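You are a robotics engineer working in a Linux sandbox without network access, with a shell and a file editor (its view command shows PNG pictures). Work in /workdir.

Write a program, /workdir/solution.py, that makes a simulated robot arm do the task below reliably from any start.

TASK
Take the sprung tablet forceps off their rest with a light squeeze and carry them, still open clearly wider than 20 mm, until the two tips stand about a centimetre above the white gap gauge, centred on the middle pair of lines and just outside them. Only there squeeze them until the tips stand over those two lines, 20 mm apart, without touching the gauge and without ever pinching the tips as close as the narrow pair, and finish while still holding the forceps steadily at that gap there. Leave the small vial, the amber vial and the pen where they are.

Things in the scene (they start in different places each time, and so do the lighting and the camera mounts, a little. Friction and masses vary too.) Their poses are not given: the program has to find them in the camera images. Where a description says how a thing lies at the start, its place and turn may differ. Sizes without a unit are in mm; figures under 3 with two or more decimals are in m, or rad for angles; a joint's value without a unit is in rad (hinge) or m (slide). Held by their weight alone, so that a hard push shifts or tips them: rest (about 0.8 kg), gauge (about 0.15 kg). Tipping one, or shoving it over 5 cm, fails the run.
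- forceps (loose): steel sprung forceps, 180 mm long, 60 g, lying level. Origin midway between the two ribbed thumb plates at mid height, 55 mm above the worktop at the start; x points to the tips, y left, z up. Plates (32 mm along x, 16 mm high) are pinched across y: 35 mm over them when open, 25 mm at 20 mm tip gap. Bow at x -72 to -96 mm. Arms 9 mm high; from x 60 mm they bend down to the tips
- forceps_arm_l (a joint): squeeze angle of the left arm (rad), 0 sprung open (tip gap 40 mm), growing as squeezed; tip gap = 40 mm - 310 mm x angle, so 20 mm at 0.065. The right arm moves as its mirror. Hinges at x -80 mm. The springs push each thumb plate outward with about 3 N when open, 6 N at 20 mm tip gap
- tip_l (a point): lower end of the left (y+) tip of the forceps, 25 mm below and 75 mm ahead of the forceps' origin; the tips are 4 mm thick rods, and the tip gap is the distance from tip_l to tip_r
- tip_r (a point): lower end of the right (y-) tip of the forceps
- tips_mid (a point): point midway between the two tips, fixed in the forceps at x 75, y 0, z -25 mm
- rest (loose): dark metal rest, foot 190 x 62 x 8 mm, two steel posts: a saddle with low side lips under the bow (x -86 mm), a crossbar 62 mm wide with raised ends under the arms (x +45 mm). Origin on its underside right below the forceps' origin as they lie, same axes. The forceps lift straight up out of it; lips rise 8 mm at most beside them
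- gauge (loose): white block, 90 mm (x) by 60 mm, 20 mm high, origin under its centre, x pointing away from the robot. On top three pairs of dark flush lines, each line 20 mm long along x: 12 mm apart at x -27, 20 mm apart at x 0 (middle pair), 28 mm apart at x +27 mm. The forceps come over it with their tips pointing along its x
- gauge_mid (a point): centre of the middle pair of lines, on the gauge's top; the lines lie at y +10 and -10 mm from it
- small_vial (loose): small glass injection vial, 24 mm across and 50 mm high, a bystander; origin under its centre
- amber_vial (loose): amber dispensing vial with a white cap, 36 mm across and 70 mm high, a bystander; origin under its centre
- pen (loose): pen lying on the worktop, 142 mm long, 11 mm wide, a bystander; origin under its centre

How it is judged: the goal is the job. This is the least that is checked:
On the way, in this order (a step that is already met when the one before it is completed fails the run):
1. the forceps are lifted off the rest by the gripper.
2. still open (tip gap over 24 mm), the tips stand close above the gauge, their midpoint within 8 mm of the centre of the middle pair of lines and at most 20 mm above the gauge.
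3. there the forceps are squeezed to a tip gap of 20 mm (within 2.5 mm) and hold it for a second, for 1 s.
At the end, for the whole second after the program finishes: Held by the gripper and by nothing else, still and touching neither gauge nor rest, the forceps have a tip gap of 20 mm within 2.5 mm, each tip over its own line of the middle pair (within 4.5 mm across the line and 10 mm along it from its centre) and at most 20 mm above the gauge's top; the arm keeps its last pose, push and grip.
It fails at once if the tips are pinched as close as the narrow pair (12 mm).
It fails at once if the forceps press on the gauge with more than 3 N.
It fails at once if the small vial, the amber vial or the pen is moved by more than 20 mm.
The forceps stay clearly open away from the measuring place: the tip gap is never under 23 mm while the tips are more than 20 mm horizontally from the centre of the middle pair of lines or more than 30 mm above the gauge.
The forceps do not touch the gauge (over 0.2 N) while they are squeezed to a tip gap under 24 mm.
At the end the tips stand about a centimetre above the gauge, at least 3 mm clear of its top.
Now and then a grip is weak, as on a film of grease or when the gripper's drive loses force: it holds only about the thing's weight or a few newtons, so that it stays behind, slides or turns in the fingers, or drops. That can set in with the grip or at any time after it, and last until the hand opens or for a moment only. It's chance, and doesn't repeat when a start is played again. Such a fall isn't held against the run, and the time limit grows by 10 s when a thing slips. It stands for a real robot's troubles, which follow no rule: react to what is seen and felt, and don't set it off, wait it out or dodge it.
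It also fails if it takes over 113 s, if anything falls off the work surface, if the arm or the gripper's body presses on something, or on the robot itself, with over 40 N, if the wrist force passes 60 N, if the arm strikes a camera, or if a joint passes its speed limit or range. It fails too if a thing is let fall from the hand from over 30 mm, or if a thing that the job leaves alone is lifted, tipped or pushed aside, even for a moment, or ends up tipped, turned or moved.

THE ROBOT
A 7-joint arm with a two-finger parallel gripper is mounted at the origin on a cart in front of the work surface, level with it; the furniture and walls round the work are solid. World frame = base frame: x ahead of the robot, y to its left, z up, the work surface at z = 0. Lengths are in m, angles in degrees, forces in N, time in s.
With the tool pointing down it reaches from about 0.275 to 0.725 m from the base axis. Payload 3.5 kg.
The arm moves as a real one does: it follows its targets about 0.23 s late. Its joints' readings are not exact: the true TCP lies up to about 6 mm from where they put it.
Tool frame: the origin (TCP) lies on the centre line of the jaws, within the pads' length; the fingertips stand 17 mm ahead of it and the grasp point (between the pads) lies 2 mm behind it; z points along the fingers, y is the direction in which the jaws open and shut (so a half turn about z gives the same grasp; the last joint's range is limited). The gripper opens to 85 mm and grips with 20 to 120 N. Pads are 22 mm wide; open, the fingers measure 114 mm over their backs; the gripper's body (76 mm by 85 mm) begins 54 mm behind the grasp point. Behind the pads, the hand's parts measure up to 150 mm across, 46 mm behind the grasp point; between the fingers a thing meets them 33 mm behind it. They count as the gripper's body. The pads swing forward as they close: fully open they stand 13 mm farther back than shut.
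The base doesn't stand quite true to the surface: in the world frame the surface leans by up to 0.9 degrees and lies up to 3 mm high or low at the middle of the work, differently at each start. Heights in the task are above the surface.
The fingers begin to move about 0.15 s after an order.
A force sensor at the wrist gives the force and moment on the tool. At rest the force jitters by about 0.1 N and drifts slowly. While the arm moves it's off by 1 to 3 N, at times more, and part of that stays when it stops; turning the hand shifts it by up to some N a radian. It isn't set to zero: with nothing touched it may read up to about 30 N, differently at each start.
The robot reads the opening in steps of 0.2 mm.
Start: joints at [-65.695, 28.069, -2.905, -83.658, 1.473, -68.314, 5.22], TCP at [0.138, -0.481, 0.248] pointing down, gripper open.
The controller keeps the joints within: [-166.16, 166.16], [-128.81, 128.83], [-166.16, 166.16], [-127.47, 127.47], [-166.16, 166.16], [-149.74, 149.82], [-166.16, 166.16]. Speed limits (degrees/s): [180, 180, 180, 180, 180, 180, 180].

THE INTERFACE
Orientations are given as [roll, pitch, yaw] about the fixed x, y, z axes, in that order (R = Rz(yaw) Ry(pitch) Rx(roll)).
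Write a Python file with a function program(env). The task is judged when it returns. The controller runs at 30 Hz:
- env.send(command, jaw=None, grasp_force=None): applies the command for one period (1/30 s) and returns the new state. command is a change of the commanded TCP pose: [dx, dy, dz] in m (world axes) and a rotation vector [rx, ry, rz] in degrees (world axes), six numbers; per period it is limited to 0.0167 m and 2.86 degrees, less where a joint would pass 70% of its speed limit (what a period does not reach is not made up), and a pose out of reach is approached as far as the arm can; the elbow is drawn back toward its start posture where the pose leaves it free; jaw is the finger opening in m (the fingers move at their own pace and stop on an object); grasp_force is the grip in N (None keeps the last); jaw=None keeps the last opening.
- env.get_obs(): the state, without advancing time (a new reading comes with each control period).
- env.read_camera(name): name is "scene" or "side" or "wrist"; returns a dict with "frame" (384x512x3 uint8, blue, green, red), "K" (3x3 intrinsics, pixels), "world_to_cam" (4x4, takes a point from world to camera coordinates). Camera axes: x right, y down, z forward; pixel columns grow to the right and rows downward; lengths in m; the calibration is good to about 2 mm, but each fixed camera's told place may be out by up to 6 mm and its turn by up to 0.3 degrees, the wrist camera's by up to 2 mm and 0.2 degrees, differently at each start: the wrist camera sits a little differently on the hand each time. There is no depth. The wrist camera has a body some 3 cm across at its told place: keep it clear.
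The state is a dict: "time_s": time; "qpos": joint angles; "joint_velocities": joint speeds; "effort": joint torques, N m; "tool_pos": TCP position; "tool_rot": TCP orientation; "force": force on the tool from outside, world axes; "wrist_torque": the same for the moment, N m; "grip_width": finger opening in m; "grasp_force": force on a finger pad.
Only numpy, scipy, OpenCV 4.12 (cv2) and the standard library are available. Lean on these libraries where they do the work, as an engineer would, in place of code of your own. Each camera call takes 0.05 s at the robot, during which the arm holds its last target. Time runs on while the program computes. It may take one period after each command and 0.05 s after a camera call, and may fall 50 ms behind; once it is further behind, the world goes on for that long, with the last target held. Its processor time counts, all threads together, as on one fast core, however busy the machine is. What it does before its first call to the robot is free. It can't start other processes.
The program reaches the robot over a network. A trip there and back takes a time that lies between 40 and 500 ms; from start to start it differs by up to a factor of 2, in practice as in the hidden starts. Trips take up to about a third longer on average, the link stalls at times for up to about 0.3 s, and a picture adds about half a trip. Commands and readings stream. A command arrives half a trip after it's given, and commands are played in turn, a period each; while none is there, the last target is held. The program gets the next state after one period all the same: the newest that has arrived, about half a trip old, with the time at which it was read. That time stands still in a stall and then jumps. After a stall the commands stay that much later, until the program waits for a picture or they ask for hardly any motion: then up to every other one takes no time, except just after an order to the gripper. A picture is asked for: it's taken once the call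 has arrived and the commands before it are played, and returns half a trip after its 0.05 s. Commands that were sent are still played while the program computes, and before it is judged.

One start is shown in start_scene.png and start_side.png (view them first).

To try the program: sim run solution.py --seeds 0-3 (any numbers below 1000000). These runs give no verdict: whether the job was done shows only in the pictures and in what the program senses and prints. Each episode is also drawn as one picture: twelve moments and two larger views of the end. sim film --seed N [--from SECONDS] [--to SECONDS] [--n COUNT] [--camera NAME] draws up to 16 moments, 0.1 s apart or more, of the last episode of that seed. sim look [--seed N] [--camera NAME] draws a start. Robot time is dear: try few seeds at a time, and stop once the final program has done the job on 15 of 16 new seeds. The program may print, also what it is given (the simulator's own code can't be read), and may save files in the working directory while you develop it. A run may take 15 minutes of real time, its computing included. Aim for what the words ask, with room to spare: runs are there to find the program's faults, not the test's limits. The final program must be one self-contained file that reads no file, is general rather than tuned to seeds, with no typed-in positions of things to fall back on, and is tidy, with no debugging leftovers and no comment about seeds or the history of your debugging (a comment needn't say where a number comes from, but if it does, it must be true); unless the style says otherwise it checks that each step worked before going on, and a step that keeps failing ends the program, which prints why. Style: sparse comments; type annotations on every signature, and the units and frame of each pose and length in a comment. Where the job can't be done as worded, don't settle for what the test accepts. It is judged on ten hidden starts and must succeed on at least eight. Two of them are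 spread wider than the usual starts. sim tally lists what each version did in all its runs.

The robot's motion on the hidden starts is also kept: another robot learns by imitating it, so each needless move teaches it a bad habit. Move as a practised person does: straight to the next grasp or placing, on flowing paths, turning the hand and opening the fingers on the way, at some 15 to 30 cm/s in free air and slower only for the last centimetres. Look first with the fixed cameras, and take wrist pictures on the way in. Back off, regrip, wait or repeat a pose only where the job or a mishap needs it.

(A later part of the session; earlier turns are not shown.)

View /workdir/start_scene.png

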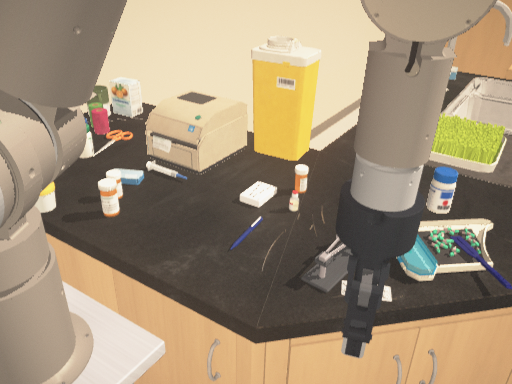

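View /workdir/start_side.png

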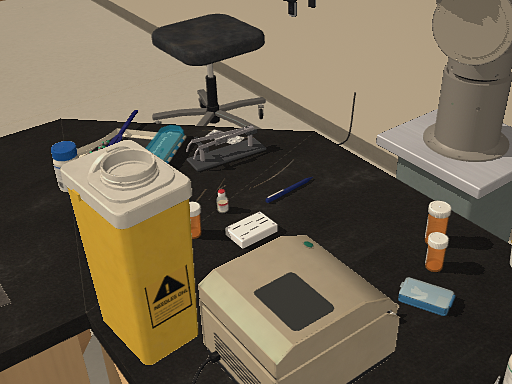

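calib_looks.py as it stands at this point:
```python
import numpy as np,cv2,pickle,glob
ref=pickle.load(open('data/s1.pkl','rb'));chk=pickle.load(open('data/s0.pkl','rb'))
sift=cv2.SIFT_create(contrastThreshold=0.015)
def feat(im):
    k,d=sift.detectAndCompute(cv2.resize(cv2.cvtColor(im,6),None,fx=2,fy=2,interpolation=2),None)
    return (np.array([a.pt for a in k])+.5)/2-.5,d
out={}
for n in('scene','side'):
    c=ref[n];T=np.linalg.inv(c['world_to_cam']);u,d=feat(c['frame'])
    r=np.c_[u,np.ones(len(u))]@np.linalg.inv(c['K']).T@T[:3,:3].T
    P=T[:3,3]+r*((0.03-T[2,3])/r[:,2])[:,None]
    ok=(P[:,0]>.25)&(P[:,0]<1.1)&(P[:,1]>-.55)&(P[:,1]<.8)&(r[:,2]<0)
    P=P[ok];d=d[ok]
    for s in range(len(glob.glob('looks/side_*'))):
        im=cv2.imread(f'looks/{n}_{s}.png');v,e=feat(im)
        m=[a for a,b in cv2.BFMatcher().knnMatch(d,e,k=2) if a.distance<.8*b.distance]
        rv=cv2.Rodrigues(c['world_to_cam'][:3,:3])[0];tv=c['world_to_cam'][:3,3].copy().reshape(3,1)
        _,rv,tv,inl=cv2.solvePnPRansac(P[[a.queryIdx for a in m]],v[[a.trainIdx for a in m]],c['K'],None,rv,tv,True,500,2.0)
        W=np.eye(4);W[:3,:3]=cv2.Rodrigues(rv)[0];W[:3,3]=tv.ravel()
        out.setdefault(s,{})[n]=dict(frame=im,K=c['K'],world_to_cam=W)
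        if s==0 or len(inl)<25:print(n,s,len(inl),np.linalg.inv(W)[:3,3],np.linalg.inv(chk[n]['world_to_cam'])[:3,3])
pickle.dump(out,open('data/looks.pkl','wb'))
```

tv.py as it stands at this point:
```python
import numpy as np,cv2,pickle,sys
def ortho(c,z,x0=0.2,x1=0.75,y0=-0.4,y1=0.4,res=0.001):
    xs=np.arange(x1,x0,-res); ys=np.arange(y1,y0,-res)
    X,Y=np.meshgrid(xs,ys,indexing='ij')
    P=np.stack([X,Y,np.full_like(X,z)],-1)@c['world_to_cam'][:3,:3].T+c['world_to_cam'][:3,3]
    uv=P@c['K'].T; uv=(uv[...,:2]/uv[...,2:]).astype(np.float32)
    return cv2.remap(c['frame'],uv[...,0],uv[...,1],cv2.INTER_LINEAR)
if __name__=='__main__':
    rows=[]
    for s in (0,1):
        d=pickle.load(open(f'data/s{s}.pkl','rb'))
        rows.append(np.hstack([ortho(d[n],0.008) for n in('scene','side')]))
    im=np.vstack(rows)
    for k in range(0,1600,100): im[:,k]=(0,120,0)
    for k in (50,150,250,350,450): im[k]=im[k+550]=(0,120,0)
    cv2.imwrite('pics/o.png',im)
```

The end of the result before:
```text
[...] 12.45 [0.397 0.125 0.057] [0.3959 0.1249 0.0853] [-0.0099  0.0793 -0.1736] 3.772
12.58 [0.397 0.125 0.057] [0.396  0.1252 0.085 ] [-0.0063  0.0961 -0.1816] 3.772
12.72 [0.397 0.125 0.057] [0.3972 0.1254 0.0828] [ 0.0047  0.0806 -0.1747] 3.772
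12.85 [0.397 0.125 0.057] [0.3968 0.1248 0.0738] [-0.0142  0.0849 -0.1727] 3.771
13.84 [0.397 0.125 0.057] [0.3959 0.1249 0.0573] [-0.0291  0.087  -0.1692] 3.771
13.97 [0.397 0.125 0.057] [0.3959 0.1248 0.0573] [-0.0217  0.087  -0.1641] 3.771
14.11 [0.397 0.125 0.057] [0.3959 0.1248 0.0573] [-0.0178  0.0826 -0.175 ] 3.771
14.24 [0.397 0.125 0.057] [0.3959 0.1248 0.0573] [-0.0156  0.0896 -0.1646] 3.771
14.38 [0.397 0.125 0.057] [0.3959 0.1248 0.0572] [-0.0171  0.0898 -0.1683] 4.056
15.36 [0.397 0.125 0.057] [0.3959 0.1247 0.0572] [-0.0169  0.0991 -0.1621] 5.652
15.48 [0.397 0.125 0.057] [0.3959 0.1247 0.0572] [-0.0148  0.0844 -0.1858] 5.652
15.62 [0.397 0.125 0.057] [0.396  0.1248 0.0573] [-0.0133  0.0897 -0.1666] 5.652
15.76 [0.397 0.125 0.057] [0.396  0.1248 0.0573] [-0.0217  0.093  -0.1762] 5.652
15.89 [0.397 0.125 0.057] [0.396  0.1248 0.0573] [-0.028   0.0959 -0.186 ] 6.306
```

```bash
cd /workdir; cat > part_vision.py <<'E'
"""Lift the sprung forceps off their rest and set their tips to 20 mm over the gauge.

Lengths are in m and angles in rad unless a comment says otherwise. A pose is a 4x4 matrix that
takes points from the thing's own frame to the frame named in its comment.
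"""
from dataclasses import dataclass
from itertools import product
from typing import Any, Callable, NamedTuple, Sequence

import cv2
import numpy as np
from scipy.interpolate import make_interp_spline
from scipy.optimize import least_squares
from scipy.spatial.transform import Rotation

cv2.setNumThreads(1)
Array = np.ndarray
MM = 0.001
DEG = np.pi / 180

# Forceps: m, forceps frame.
TIPS_MID = np.array([0.075, 0.0, -0.025])
HINGE_X = -0.080
OPEN_GAP = 0.040
GAP_PER_RAD = 0.310
# Heights above the worktop, m.
REST_HEIGHT = 0.055
FALLEN_HEIGHT = 0.0165
GAUGE_HEIGHT = 0.020
FALLEN_PITCH = -6.5 * DEG  # lying on the bow and the tips


# ---------------------------------------------------------------- geometry

def make_pose(xyz: Sequence[float] = (0, 0, 0), yaw: float = 0.0, pitch: float = 0.0,
              roll: float = 0.0) -> Array:
    pose = np.eye(4)
    pose[:3, :3] = Rotation.from_euler("xyz", [roll, pitch, yaw]).as_matrix()
    pose[:3, 3] = xyz
    return pose


def nudged(pose: Array, step: Array) -> Array:
    """The pose after a shift (m) and a rotation vector (rad), both in its own frame."""
    change = np.eye(4)
    change[:3, :3] = cv2.Rodrigues(np.asarray(step[3:6], float))[0]
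    change[:3, 3] = step[:3]
    return pose @ change


def apply(pose: Array, points: Array) -> Array:
    return points @ pose[:3, :3].T + pose[:3, 3]


def yaw_of(pose: Array) -> float:
    return float(np.arctan2(pose[1, 0], pose[0, 0]))


# ---------------------------------------------------------------- shapes

class Shape(NamedTuple):
    """Convex solids and dark flat marks, as corner points (m, the thing's frame)."""
    solids: list[Array]
    marks: list[Array]


def box(x: Sequence[float], y: Sequence[float], z: Sequence[float], bevel: float = 0.0) -> Array:
    """Corner points in m of a box whose extents and bevel are given in mm."""
    low, high = np.sort([x, y, z], axis=1).T
    signs = np.array(list(product((-1, 1), repeat=3)))
    corners = (low + high) / 2 + signs * ((high - low) / 2 - bevel)
    return np.vstack([corners + signs * axis * bevel for axis in np.eye(3)]) * MM


def rod(start: Sequence[float], end: Sequence[float], radius: float) -> Array:
    """Surface points in m of a round-ended rod given in mm."""
    ball = np.array([p for p in product((-1, 0, 1), repeat=3) if any(p)], float)
    ball *= 1.02 * radius / np.linalg.norm(ball, axis=1, keepdims=True)
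    return np.vstack([ball + np.array(start), ball + np.array(end)]) * MM


def sheared(points: Array, slope: float) -> Array:
    return points + np.outer(points[:, 0] * slope, [0, 1, 0])


LEFT_ARM = [sheared(box((-76, 61), (11.2, 13.8), (-4.5, 4.5), 0.5), 0.1),
            sheared(box((-16, 16), (13.5, 17.5), (-8, 8), 0.5), 0.05),
            rod((60, 18.5, 0), (69, 19.4, -7.5), 2.2),
            rod((69, 19.4, -7.5), (74.8, 20, -23), 2.0)]
BOW = box((-96, -72), (-7.5, 7.5), (-5.5, 5.5), 1.0)


def forceps_shape(squeeze: float) -> Shape:
    hinge = np.array([HINGE_X, 4.5 * MM, 0])
    cos, sin = np.cos(squeeze), np.sin(squeeze)
    turn = np.array([[cos, -sin, 0], [sin, cos, 0], [0, 0, 1]])
    left = [(part - hinge) @ turn + hinge for part in LEFT_ARM]
    return Shape(left + [part * [1, -1, 1] for part in left] + [BOW], [])


GAUGE = Shape([box((-45, 45), (-30, 30), (0, 20), 1.0)],
              [box((x - 10, x + 10), (y - 0.6, y + 0.6), (20, 20))
               for x, half in ((-27, 6), (0, 10), (27, 14)) for y in (-half, half)])


# ---------------------------------------------------------------- pictures

class View:
    """A picture with its calibration (world frame)."""

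    def __init__(self, shot: dict) -> None:
        self.frame = shot["frame"]
        self.world_to_cam = np.asarray(shot["world_to_cam"], float)
        self.pose = np.linalg.inv(self.world_to_cam)
        self.matrix = np.asarray(shot["K"], float) @ self.world_to_cam[:3]
        self.grey = cv2.cvtColor(self.frame, cv2.COLOR_BGR2GRAY).astype(np.float32)

    def project(self, points: Array) -> Array:
        rays = points @ self.matrix[:, :3].T + self.matrix[:, 3]
        return rays[..., :2] / np.maximum(rays[..., 2:], 1e-3)

    def sample(self, pixels: Array) -> Array:
        return cv2.remap(self.grey, pixels.astype(np.float32), None, cv2.INTER_CUBIC,
                         borderMode=cv2.BORDER_REPLICATE)

    def contains(self, pixels: Array, margin: float = 2.0) -> Array:
        size = np.array(self.grey.shape[::-1])
        return np.all((pixels > margin) & (pixels < size - 1 - margin), axis=-1)


class Grid:
    """Top-down raster of the world rectangle x, y (m); rows run along x, columns along y."""

    def __init__(self, x: Sequence[float], y: Sequence[float], cell: float) -> None:
        self.cell = cell
        self.xy = np.stack(np.meshgrid(np.arange(*x, cell), np.arange(*y, cell), indexing="ij"), -1)

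    def rectify(self, view: View, height: float) -> Array:
        """Log brightness of the view on the level plane at the world height."""
        points = np.dstack([self.xy, np.full(self.xy.shape[:2], height)])
        return np.log(np.maximum(view.sample(view.project(points)), 0) + 12)

    def slopes(self, view: View, height: float) -> tuple[Array, Array]:
        """Brightness gradient along x and y, saturating at length 1."""
        image = cv2.GaussianBlur(self.rectify(view, height), (0, 0), 0.8)
        along_x, along_y = np.gradient(image)
        size = np.hypot(along_x, along_y) + 0.06
        return along_x / size, along_y / size

    def curvatures(self, view: View, height: float, width: float) -> tuple[Array, Array, Array]:
        """Second derivatives xx, xy, yy of the brightness, at the scale of a line's width (m)."""
        sigma = max(0.8, width / self.cell / 2)
        along_x, along_y = np.gradient(cv2.GaussianBlur(self.rectify(view, height), (0, 0), sigma))
        xx, xy = np.gradient(along_x * sigma ** 2)
        return xx, xy, np.gradient(along_y * sigma ** 2, axis=1)

    def gather(self, image: Array, points: Array, weights: Array) -> Array:
        """For each cell, the weighted sum of the image at the offsets (m, world axes)."""
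        cells = np.rint(points / self.cell).astype(int)
        reach = np.abs(cells).max(axis=0)
        kernel = np.zeros(2 * reach + 1, np.float32)
        np.add.at(kernel, tuple((cells + reach).T), weights)
        return cv2.filter2D(image, -1, kernel, borderType=cv2.BORDER_CONSTANT)

    def peaks(self, scores: Array, yaws: Array, height: float, count: int) -> list[tuple[float, Array]]:
        """The best well-separated (score, world pose) of a yaw by x by y score volume."""
        best, turn = scores.max(axis=0), scores.argmax(axis=0)
        found = []
        for _ in range(count):
            at = np.unravel_index(best.argmax(), best.shape)
            found.append((float(best[at]), make_pose([*self.xy[at], height], yaws[turn[at]])))
            best[np.linalg.norm(self.xy - self.xy[at], axis=-1) < 0.04] = -np.inf
        return found


def turned(points: Array, yaw: float) -> Array:
    return points @ np.array([[np.cos(yaw), np.sin(yaw)], [-np.sin(yaw), np.cos(yaw)]])


def block_scores(grid: Grid, view: View, yaws: Array, x: Sequence[float], half_width: float,
                 height: float) -> Array:
    """How well the outline of a block that is lighter than the worktop fits (x: its ends, m)."""
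    along, across = np.arange(*x, 0.002), np.arange(-half_width, half_width, 0.002)
    points = np.array([(a, s * half_width) for s in (-1, 1) for a in along]
                      + [(end, a) for end in x for a in across])
    inward = np.array([(0, -s) for s in (-1, 1) for _ in along]
                      + [(s, 0) for s in (1, -1) for _ in across], float)
    towards_camera = view.pose[:2, 3] - grid.xy.mean(axis=(0, 1))
    top, bottom = grid.slopes(view, height), grid.slopes(view, 0.0)
    scores = np.zeros((len(yaws), *grid.xy.shape[:2]), np.float32)
    for score, yaw in zip(scores, yaws):
        offsets, normals = turned(points, yaw), turned(inward, yaw)
        far = normals @ towards_camera > 0
        for slopes, side in ((top, far), (bottom, ~far)):
            for axis in (0, 1):
                score += grid.gather(slopes[axis], offsets[side], normals[side, axis] / len(points))
    return scores


def arm_scores(grid: Grid, view: View, yaws: Array, height: float, width: float) -> Array:
    """How well the open forceps fit, as two bright lines and a bow at the world height."""
    along = np.arange(-0.094, 0.072, 0.002)
    spread = np.where(along < -0.072, 0.002, 0.0125 + 0.1 * along)
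    points = np.vstack([np.c_[along, spread], np.c_[along, -spread]])
    xx, xy, yy = grid.curvatures(view, height, width)
    scores = []
    for yaw in yaws:
        cos, sin = np.cos(yaw), np.sin(yaw)
        across = sin * sin * xx - 2 * sin * cos * xy + cos * cos * yy
        ridge = np.maximum(-across - np.abs(xx + yy - across), 0)
        ridge = (ridge / (ridge + 0.05)).astype(np.float32)
        scores.append(grid.gather(ridge, turned(points, yaw), np.full(len(points), 1 / len(points))))
    return np.array(scores)


def survey(views: Sequence[View]) -> tuple[list[tuple[float, Array]], list[tuple[float, Array]]]:
    """Likely world poses of the resting forceps and of the gauge, best first."""
    grid = Grid((0.19, 0.82), (-0.48, 0.48), 0.003)
    reach = np.linalg.norm(grid.xy, axis=-1)
    out_of_reach = np.where((reach > 0.27) & (reach < 0.78), 0, -9).astype(np.float32)
    yaws = np.arange(-80, 81, 5) * DEG
    rest = sum(block_scores(grid, view, yaws, (-0.115, 0.075), 0.031, 0.008)
               + arm_scores(grid, view, yaws, REST_HEIGHT + 0.002, 0.006) for view in views)
    gauge_yaws = yaws[::2]
    gauge = sum(block_scores(grid, view, gauge_yaws, (-0.045, 0.045), 0.030, GAUGE_HEIGHT)
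                + white_scores(grid, view, gauge_yaws) for view in views)
    return (grid.peaks(rest + out_of_reach, yaws, REST_HEIGHT, 3),
            grid.peaks(gauge + out_of_reach, gauge_yaws, 0.0, 3))


def white_scores(grid: Grid, view: View, yaws: Array) -> Array:
    """How much of the gauge's top would be white, less how much of the worktop round it."""
    pale = View({"frame": np.dstack([view.frame.min(axis=2)] * 3), "K": np.eye(3), "world_to_cam": np.eye(4)})
    pale.matrix = view.matrix
    image = grid.rectify(pale, GAUGE_HEIGHT)
    white = np.clip((image - np.percentile(np.log(pale.grey + 12), 97)) / 0.5 + 1.3, 0, 1).astype(np.float32)
    points = np.array(list(product(np.arange(-0.075, 0.076, 0.003), np.arange(-0.06, 0.061, 0.003))))
    margin = (np.abs(points) - [0.045, 0.030]).max(axis=1)
    weights = (margin < 0) / np.sum(margin < 0) - (margin > 0.015) / np.sum(margin > 0.015)
    return np.array([grid.gather(white, turned(points, yaw), weights) for yaw in yaws])
E
cat > t_coarse.py <<'E'
import pickle,time,sys
from part_vision import *
L=pickle.load(open('data/looks.pkl','rb'))
ims=[];res={}
def draw(im,v,T,sh,col):
    for p in sh.solids:
        h=cv2.convexHull((v.project(apply(T,p))*16).astype(np.int32));cv2.polylines(im,[h],True,col,1,cv2.LINE_AA,4)
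for s,d in L.items():
    V=[View(d[n]) for n in('scene','side')]
    t=time.time();r,g=survey(V);t=time.time()-t
    f=lambda q:f"{q[0][0]:.2f}/{q[1][0]:.2f} {q[0][1][:2,3].round(3)} {np.degrees(yaw_of(q[0][1])):.0f}"
    print(s,f'{t:.2f}',f(r),'|',f(g),'2nd',r[1][1][:2,3].round(2),g[1][1][:2,3].round(2))
    im=V[0].frame.copy();draw(im,V[0],r[0][1],forceps_shape(0),(0,0,255));draw(im,V[0],g[0][1],GAUGE,(0,255,0));im=im[140:310,130:370].copy();cv2.putText(im,str(s),(2,165),0,.5,(0,255,255));ims.append(im)
cv2.imwrite('pics/o.png',np.vstack([np.hstack(ims[i:i+8]) for i in range(0,64,8)]))
E
OMP_NUM_THREADS=1 python t_coarse.py
```

View /workdir/pics/o.png

```text
0 1.69 1.31/0.97 [0.61  0.087] -20 | 3.14/2.30 [ 0.499 -0.141] 10 2nd [0.43 0.3 ] [0.51 0.32]
1 1.66 2.06/1.36 [ 0.46  -0.135] 25 | 3.27/2.36 [0.469 0.123] 0 2nd [ 0.5  -0.11] [0.51 0.32]
2 1.66 1.43/0.99 [0.637 0.093] 0 | 2.27/2.26 [0.514 0.324] -60 2nd [0.68 0.1 ] [ 0.6  -0.24]
3 1.65 1.31/0.96 [ 0.454 -0.216] -5 | 2.49/2.23 [0.586 0.093] -10 2nd [0.43 0.3 ] [0.51 0.32]
4 1.67 1.24/0.93 [ 0.562 -0.006] -25 | 3.01/2.14 [ 0.601 -0.147] -10 2nd [0.43 0.3 ] [0.51 0.32]
5 1.66 1.14/0.99 [ 0.559 -0.264] 10 | 3.07/1.98 [0.52  0.039] -20 2nd [ 0.62 -0.43] [0.51 0.32]
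6 1.64 1.45/1.03 [0.553 0.066] -10 | 3.25/2.28 [ 0.58  -0.135] -10 2nd [0.43 0.3 ] [0.51 0.32]
7 1.60 1.11/1.00 [ 0.568 -0.201] -5 | 3.01/2.34 [ 0.502 -0.027] 10 2nd [ 0.65 -0.4 ] [0.5  0.32]
8 1.62 1.74/0.97 [0.583 0.093] 15 | 2.48/2.32 [ 0.502 -0.276] 0 2nd [0.54 0.08] [0.51 0.32]
9 1.63 1.35/0.99 [ 0.598 -0.204] 25 | 2.87/2.06 [ 0.52  -0.066] 20 2nd [ 0.55 -0.24] [0.52 0.32]
10 1.62 1.39/1.00 [0.559 0.078] -25 | 2.26/2.22 [0.514 0.321] -60 2nd [0.43 0.3 ] [ 0.51 -0.19]
11 1.61 1.49/0.92 [ 0.622 -0.036] -30 | 2.68/1.84 [ 0.481 -0.297] -10 2nd [ 0.58 -0.01] [0.51 0.32]
12 1.57 1.33/1.20 [ 0.478 -0.189] 0 | 2.88/2.25 [0.61  0.024] -20 2nd [ 0.52 -0.19] [0.51 0.32]
13 1.57 1.56/1.21 [ 0.547 -0.138] 0 | 2.65/1.86 [ 0.604 -0.015] -20 2nd [ 0.6  -0.13] [0.51 0.32]
14 1.58 1.77/1.10 [ 0.463 -0.123] 30 | 2.49/2.20 [0.556 0.114] 10 2nd [ 0.5 -0.1] [0.51 0.32]
15 1.59 1.26/0.94 [ 0.616 -0.018] -40 | 2.32/2.24 [ 0.55  -0.294] -10 2nd [0.43 0.3 ] [0.51 0.32]
16 1.56 1.47/0.96 [ 0.475 -0.228] 0 | 3.15/2.39 [ 0.643 -0.03 ] 10 2nd [0.42 0.29] [0.51 0.32]
17 1.55 1.37/0.99 [ 0.604 -0.03 ] -5 | 2.54/2.32 [ 0.577 -0.252] 0 2nd [0.43 0.3 ] [0.51 0.32]
18 1.55 1.21/0.91 [ 0.562 -0.198] 0 | 2.68/2.44 [ 0.445 -0.009] 0 2nd [ 0.45 -0.02] [0.51 0.32]
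19 1.56 1.26/1.00 [ 0.511 -0.177] -15 | 3.33/2.31 [0.46  0.018] 0 2nd [0.43 0.3 ] [0.51 0.32]
20 1.58 1.98/1.28 [ 0.598 -0.228] 20 | 2.48/2.22 [0.463 0.12 ] 20 2nd [ 0.64 -0.21] [0.51 0.32]
21 1.58 1.07/0.93 [ 0.571 -0.006] -5 | 2.25/2.24 [0.508 0.321] -60 2nd [ 0.53 -0.01] [ 0.5  -0.14]
22 1.56 1.46/1.03 [ 0.529 -0.288] 5 | 2.31/2.01 [0.511 0.324] -60 2nd [ 0.58 -0.28] [0.64 0.09]
23 1.58 1.56/1.06 [0.571 0.003] -35 | 3.00/2.20 [ 0.571 -0.147] -10 2nd [ 0.6  -0.02] [0.51 0.32]
24 1.56 1.13/1.13 [ 0.556 -0.141] 15 | 3.16/1.96 [0.505 0.141] -20 2nd [ 0.65 -0.4 ] [0.51 0.32]
25 1.56 1.70/1.05 [0.589 0.069] 10 | 3.23/2.41 [ 0.409 -0.237] 10 2nd [ 0.64 -0.4 ] [0.51 0.32]
26 1.57 1.90/0.97 [ 0.583 -0.024] 0 | 3.20/2.36 [ 0.628 -0.144] -10 2nd [0.43 0.3 ] [0.51 0.33]
27 1.62 1.17/0.95 [ 0.475 -0.228] -20 | 3.38/2.30 [ 0.673 -0.066] -10 2nd [0.42 0.29] [0.51 0.32]
28 1.63 1.68/1.21 [0.499 0.093] 0 | 2.93/2.36 [ 0.529 -0.144] 20 2nd [0.54 0.1 ] [0.51 0.32]
29 1.64 1.53/1.04 [0.541 0.114] -25 | 2.94/2.30 [ 0.541 -0.18 ] 0 2nd [0.58 0.1 ] [0.51 0.32]
30 1.64 1.70/1.11 [0.511 0.045] -5 | 3.04/2.37 [ 0.541 -0.261] -20 2nd [ 0.64 -0.4 ] [0.51 0.32]
31 1.67 1.10/0.91 [ 0.553 -0.267] 15 | 2.46/2.18 [0.634 0.048] -10 2nd [ 0.66 -0.4 ] [0.51 0.32]
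32 1.59 1.20/0.87 [ 0.544 -0.222] -5 | 2.99/2.08 [0.49  0.123] 10 2nd [0.41 0.28] [0.52 0.32]
33 1.61 2.02/0.98 [ 0.502 -0.174] 10 | 2.90/2.35 [0.628 0.009] 0 2nd [ 0.54 -0.16] [0.5  0.32]
34 1.60 1.25/0.93 [ 0.541 -0.027] 0 | 3.11/2.21 [ 0.535 -0.189] 10 2nd [0.41 0.28] [0.51 0.32]
35 1.61 1.76/1.15 [ 0.451 -0.27 ] 20 | 3.11/2.34 [0.454 0.087] 20 2nd [ 0.49 -0.25] [0.51 0.32]
36 1.65 1.21/0.93 [0.478 0.069] -20 | 3.05/2.15 [ 0.661 -0.147] 20 2nd [0.42 0.29] [0.52 0.32]
37 1.59 1.02/0.91 [ 0.502 -0.279] 10 | 2.08/2.05 [0.511 0.321] -60 2nd [0.42 0.28] [0.64 0.08]
38 1.60 1.22/0.90 [ 0.532 -0.006] 10 | 2.86/1.97 [ 0.496 -0.276] 0 2nd [0.57 0.02] [0.51 0.31]
39 1.58 0.98/0.96 [0.427 0.297] 45 | 3.25/2.29 [0.526 0.   ] -10 2nd [ 0.48 -0.25] [0.51 0.32]
40 1.61 1.08/0.93 [ 0.577 -0.255] -30 | 3.29/2.21 [0.517 0.018] -10 2nd [ 0.65 -0.4 ] [0.51 0.32]
41 1.64 1.68/0.98 [0.622 0.051] 20 | 3.18/1.83 [ 0.532 -0.171] 0 2nd [0.66 0.06] [0.51 0.32]
42 1.66 1.20/0.97 [0.547 0.033] 10 | 2.44/2.22 [ 0.457 -0.279] 10 2nd [0.59 0.04] [0.5  0.33]
43 1.60 1.79/0.94 [ 0.583 -0.087] 0 | 2.19/1.59 [0.514 0.321] -60 2nd [0.43 0.3 ] [ 0.57 -0.31]
44 1.61 1.47/0.99 [ 0.589 -0.018] 0 | 2.95/2.30 [ 0.592 -0.219] -10 2nd [ 0.63 -0.02] [0.51 0.32]
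45 1.66 1.74/1.11 [ 0.568 -0.018] -10 | 3.13/2.39 [ 0.619 -0.165] 0 2nd [ 0.61 -0.03] [0.51 0.32]
46 1.63 1.30/0.90 [0.595 0.075] -10 | 2.13/1.52 [0.505 0.321] -50 2nd [0.43 0.29] [ 0.6 -0.3]
47 1.63 1.84/1.09 [0.538 0.072] 0 | 2.29/1.63 [0.514 0.324] -60 2nd [0.5  0.07] [ 0.59 -0.21]
48 1.62 2.23/1.25 [0.493 0.159] 35 | 2.25/1.91 [0.514 0.321] -60 2nd [0.46 0.14] [ 0.66 -0.22]
49 1.66 1.37/0.91 [0.592 0.054] 15 | 1.97/1.29 [0.511 0.312] -60 2nd [0.62 0.09] [0.48 0.34]
50 1.65 1.93/1.23 [0.532 0.081] 35 | 2.31/1.43 [0.511 0.321] -60 2nd [0.5  0.06] [0.48 0.05]
51 1.59 0.99/0.91 [ 0.535 -0.264] -15 | 2.35/2.16 [0.61  0.078] 10 2nd [0.43 0.3 ] [0.51 0.32]
52 1.60 1.59/1.13 [ 0.589 -0.24 ] 0 | 3.18/2.32 [0.526 0.018] -20 2nd [ 0.55 -0.24] [0.51 0.32]
53 1.66 1.31/1.04 [ 0.622 -0.222] 45 | 3.42/2.35 [ 0.58  -0.033] 10 2nd [0.42 0.29] [0.51 0.32]
54 1.69 1.44/0.97 [ 0.511 -0.216] -10 | 3.02/2.27 [ 0.43  -0.033] -20 2nd [ 0.64 -0.4 ] [0.51 0.32]
55 1.65 1.03/1.00 [0.643 0.075] 20 | 2.25/2.10 [0.505 0.327] -60 2nd [0.57 0.05] [0.58 0.05]
56 1.65 1.88/1.24 [0.562 0.045] 30 | 2.43/2.20 [ 0.478 -0.24 ] -10 2nd [0.53 0.02] [0.51 0.32]
57 1.64 1.48/1.11 [0.499 0.096] 5 | 3.25/2.29 [ 0.478 -0.171] 10 2nd [0.54 0.11] [0.51 0.32]
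58 1.66 1.24/1.03 [ 0.541 -0.282] 5 | 2.75/2.32 [0.544 0.126] -10 2nd [0.43 0.3 ] [0.51 0.32]
59 1.65 1.39/0.93 [ 0.592 -0.207] 0 | 3.28/2.28 [0.472 0.045] 20 2nd [0.42 0.28] [0.51 0.32]
60 1.68 1.84/1.17 [ 0.577 -0.225] 0 | 3.36/2.03 [ 0.442 -0.051] 20 2nd [ 0.62 -0.22] [0.51 0.32]
61 1.64 2.26/1.20 [ 0.457 -0.141] 30 | 3.28/2.05 [0.49  0.009] 20 2nd [ 0.5  -0.12] [0.51 0.32]
62 1.67 1.56/1.14 [ 0.631 -0.111] 15 | 2.30/2.14 [0.514 0.324] -60 2nd [ 0.59 -0.13] [0.65 0.06]
63 1.81 1.91/1.00 [ 0.601 -0.189] 10 | 2.39/2.31 [0.514 0.321] -60 2nd [ 0.64 -0.17] [0.6  0.12]
```

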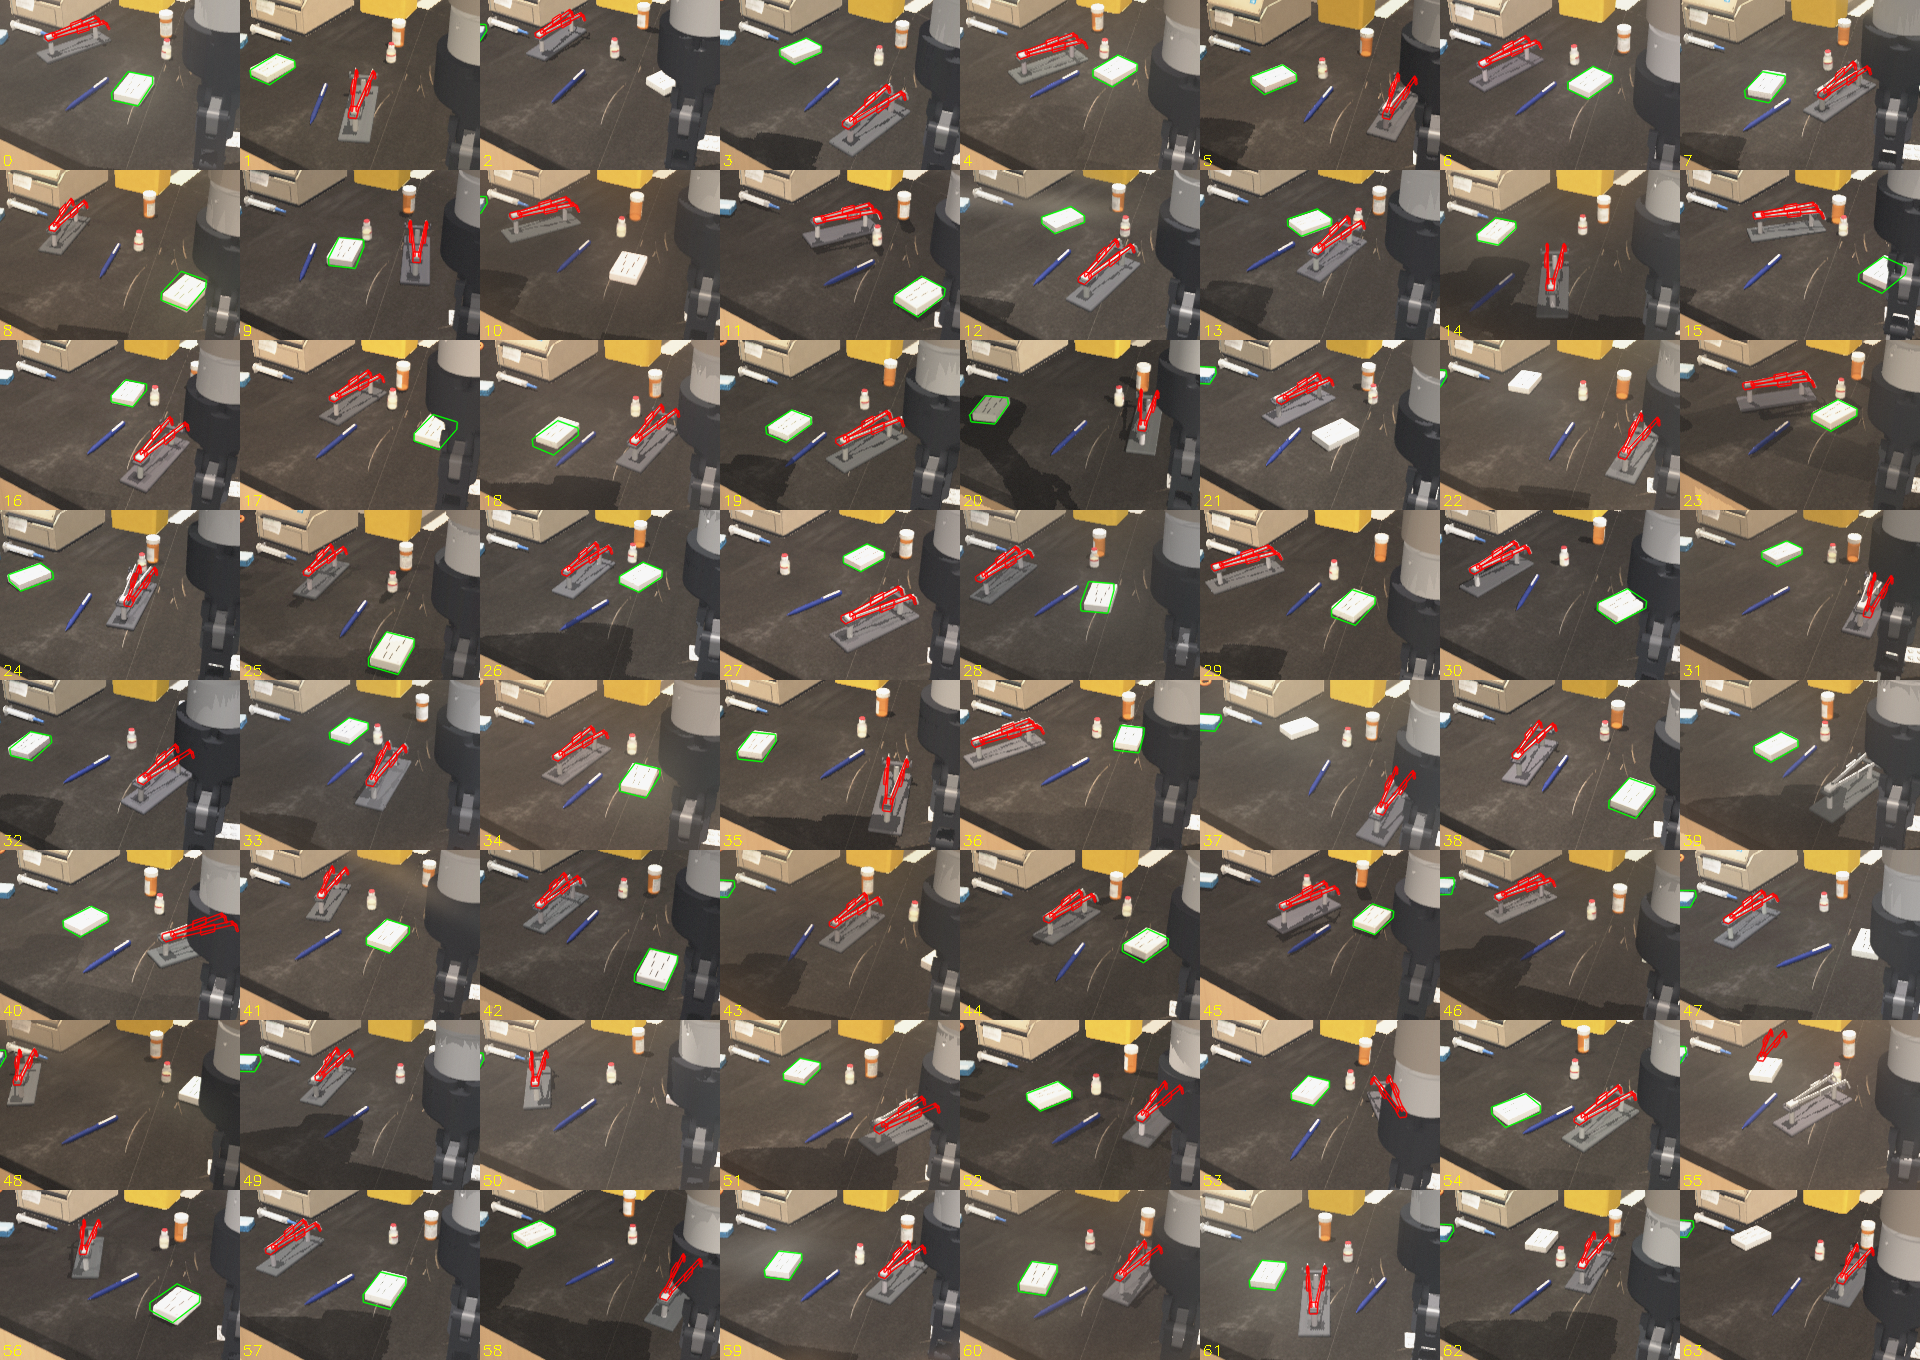

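```bash
cd /workdir; cat > t_col.py <<'E'
import pickle
from part_vision import *
np.set_printoptions(precision=2,suppress=True,linewidth=170)
L=pickle.load(open('data/looks.pkl','rb'))
G={0:(.499,-.141),1:(.469,.123),4:(.601,-.147),5:(.52,.039),6:(.58,-.135),7:(.502,-.027),9:(.52,-.066),11:(.481,-.297),13:(.604,-.015),15:(.55,-.294),20:(.463,.12),23:(.571,-.147),25:(.409,-.237),45:(.619,-.165),61:(.49,.009)}
for s,g in G.items():
  for n in('scene','side'):
    v=View(L[s][n]);im=cv2.medianBlur(v.frame,5)
    gr=Grid((.3,.7),(-.3,.3),.01);u=v.project(np.dstack([gr.xy,0*gr.xy[...,0]])).reshape(-1,2);u=u[v.contains(u)].astype(int)
    px=im[u[:,1],u[:,0]].astype(float);px=px[px.sum(1)<=np.percentile(px.sum(1),60)];w=px.mean(0)
    def at(p):
        u=v.project(np.array(p)).astype(int);c=im[u[1],u[0]].astype(float);return f"{c} {np.log(c[2]/c[0]):.2f}"
    print(s,n,'top',w.round(),f'{np.log(w[2]/w[0]):.2f}','gauge',at([*g,.02]),'blue',at([.51,.32,.02]),'printer',at([.76,.2,.1]))
E
python t_col.py;  python -c "
import cv2,numpy as np
ims=[cv2.imread(f'looks/side_{s}.png')[80:290,100:400] for s in (43,46,49,50,47,48,39,55,53,58,40,37)]
cv2.imwrite('pics/o.png',np.vstack([np.hstack(ims[i*4:i*4+4]) for i in range(3)]))"
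```

View /workdir/pics/o.png

```text
0 scene top [78. 86. 93.] 0.17 gauge [247. 247. 247.] 0.00 blue [244. 245. 240.] -0.02 printer [148. 180. 204.] 0.32
0 side top [36. 40. 43.] 0.18 gauge [214. 229. 232.] 0.08 blue [178. 177. 158.] -0.12 printer [141. 174. 193.] 0.31
1 scene top [61. 70. 78.] 0.24 gauge [241. 247. 247.] 0.02 blue [236. 241. 237.] 0.00 printer [140. 180. 210.] 0.41
1 side top [35. 40. 44.] 0.24 gauge [194. 225. 230.] 0.17 blue [177. 183. 168.] -0.05 printer [138. 179. 206.] 0.40
4 scene top [72. 81. 90.] 0.21 gauge [247. 247. 247.] 0.00 blue [245. 245. 243.] -0.01 printer [126. 157. 179.] 0.35
4 side top [37. 43. 46.] 0.22 gauge [219. 227. 218.] -0.00 blue [179. 178. 162.] -0.10 printer [138. 168. 170.] 0.21
5 scene top [63. 71. 80.] 0.24 gauge [247. 247. 247.] 0.00 blue [240. 242. 238.] -0.01 printer [105. 131. 153.] 0.38
5 side top [41. 47. 54.] 0.28 gauge [249. 248. 242.] -0.03 blue [208. 210. 193.] -0.07 printer [162. 199. 201.] 0.22
6 scene top [69. 75. 82.] 0.18 gauge [247. 247. 247.] 0.00 blue [245. 245. 241.] -0.02 printer [133. 160. 181.] 0.31
6 side top [35. 38. 42.] 0.19 gauge [226. 232. 227.] 0.00 blue [193. 185. 163.] -0.17 printer [148. 173. 179.] 0.19
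7 scene top [75. 82. 91.] 0.19 gauge [247. 247. 247.] 0.00 blue [245. 246. 243.] -0.01 printer [120. 147. 167.] 0.33
7 side top [52. 57. 61.] 0.16 gauge [251. 251. 248.] -0.01 blue [223. 227. 218.] -0.02 printer [132. 159. 161.] 0.20
9 scene top [61. 67. 75.] 0.20 gauge [246. 247. 247.] 0.00 blue [240. 240. 233.] -0.03 printer [106. 128. 146.] 0.32
9 side top [46. 52. 57.] 0.21 gauge [229. 239. 242.] 0.06 blue [213. 213. 190.] -0.11 printer [160. 200. 208.] 0.26
11 scene top [59. 64. 70.] 0.18 gauge [244. 247. 247.] 0.01 blue [235. 235. 226.] -0.04 printer [131. 160. 183.] 0.33
11 side top [37. 41. 45.] 0.21 gauge [183. 204. 211.] 0.14 blue [169. 168. 150.] -0.12 printer [125. 155. 174.] 0.33
13 scene top [64. 69. 75.] 0.16 gauge [247. 247. 247.] 0.00 blue [241. 241. 233.] -0.03 printer [129. 155. 174.] 0.30
13 side top [39. 44. 47.] 0.19 gauge [236. 248. 250.] 0.06 blue [201. 198. 175.] -0.14 printer [157. 192. 214.] 0.31
15 scene top [68. 75. 83.] 0.20 gauge [247. 247. 247.] 0.00 blue [245. 244. 241.] -0.02 printer [130. 158. 181.] 0.33
15 side top [34. 39. 43.] 0.23 gauge [226. 233. 226.] 0.00 blue [187. 184. 167.] -0.11 printer [142. 170. 173.] 0.20
20 scene top [47. 52. 56.] 0.16 gauge [135. 150. 155.] 0.14 blue [207. 210. 196.] -0.05 printer [155. 193. 216.] 0.33
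20 side top [38. 42. 44.] 0.14 gauge [131. 145. 146.] 0.11 blue [212. 213. 192.] -0.10 printer [166. 205. 225.] 0.30
23 scene top [58. 65. 73.] 0.22 gauge [241. 247. 247.] 0.02 blue [230. 237. 232.] 0.01 printer [119. 151. 177.] 0.40
23 side top [27. 32. 36.] 0.27 gauge [183. 217. 230.] 0.23 blue [151. 160. 146.] -0.03 printer [122. 159. 184.] 0.41
25 scene top [58. 64. 71.] 0.20 gauge [233. 243. 246.] 0.05 blue [237. 240. 234.] -0.01 printer [119. 148. 170.] 0.36
25 side top [31. 36. 40.] 0.25 gauge [149. 170. 177.] 0.17 blue [156. 157. 144.] -0.08 printer [120. 152. 173.] 0.37
45 scene top [59. 64. 71.] 0.19 gauge [241. 246. 247.] 0.02 blue [234. 236. 228.] -0.03 printer [131. 161. 188.] 0.36
45 side top [27. 31. 34.] 0.23 gauge [165. 187. 202.] 0.20 blue [166. 176. 171.] 0.03 printer [117. 147. 168.] 0.36
61 scene top [80. 87. 94.] 0.17 gauge [247. 247. 247.] 0.00 blue [246. 246. 243.] -0.01 printer [133. 161. 180.] 0.30
61 side top [42. 47. 50.] 0.19 gauge [241. 249. 247.] 0.02 blue [215. 209. 186.] -0.14 printer [167. 203. 215.] 0.25
```

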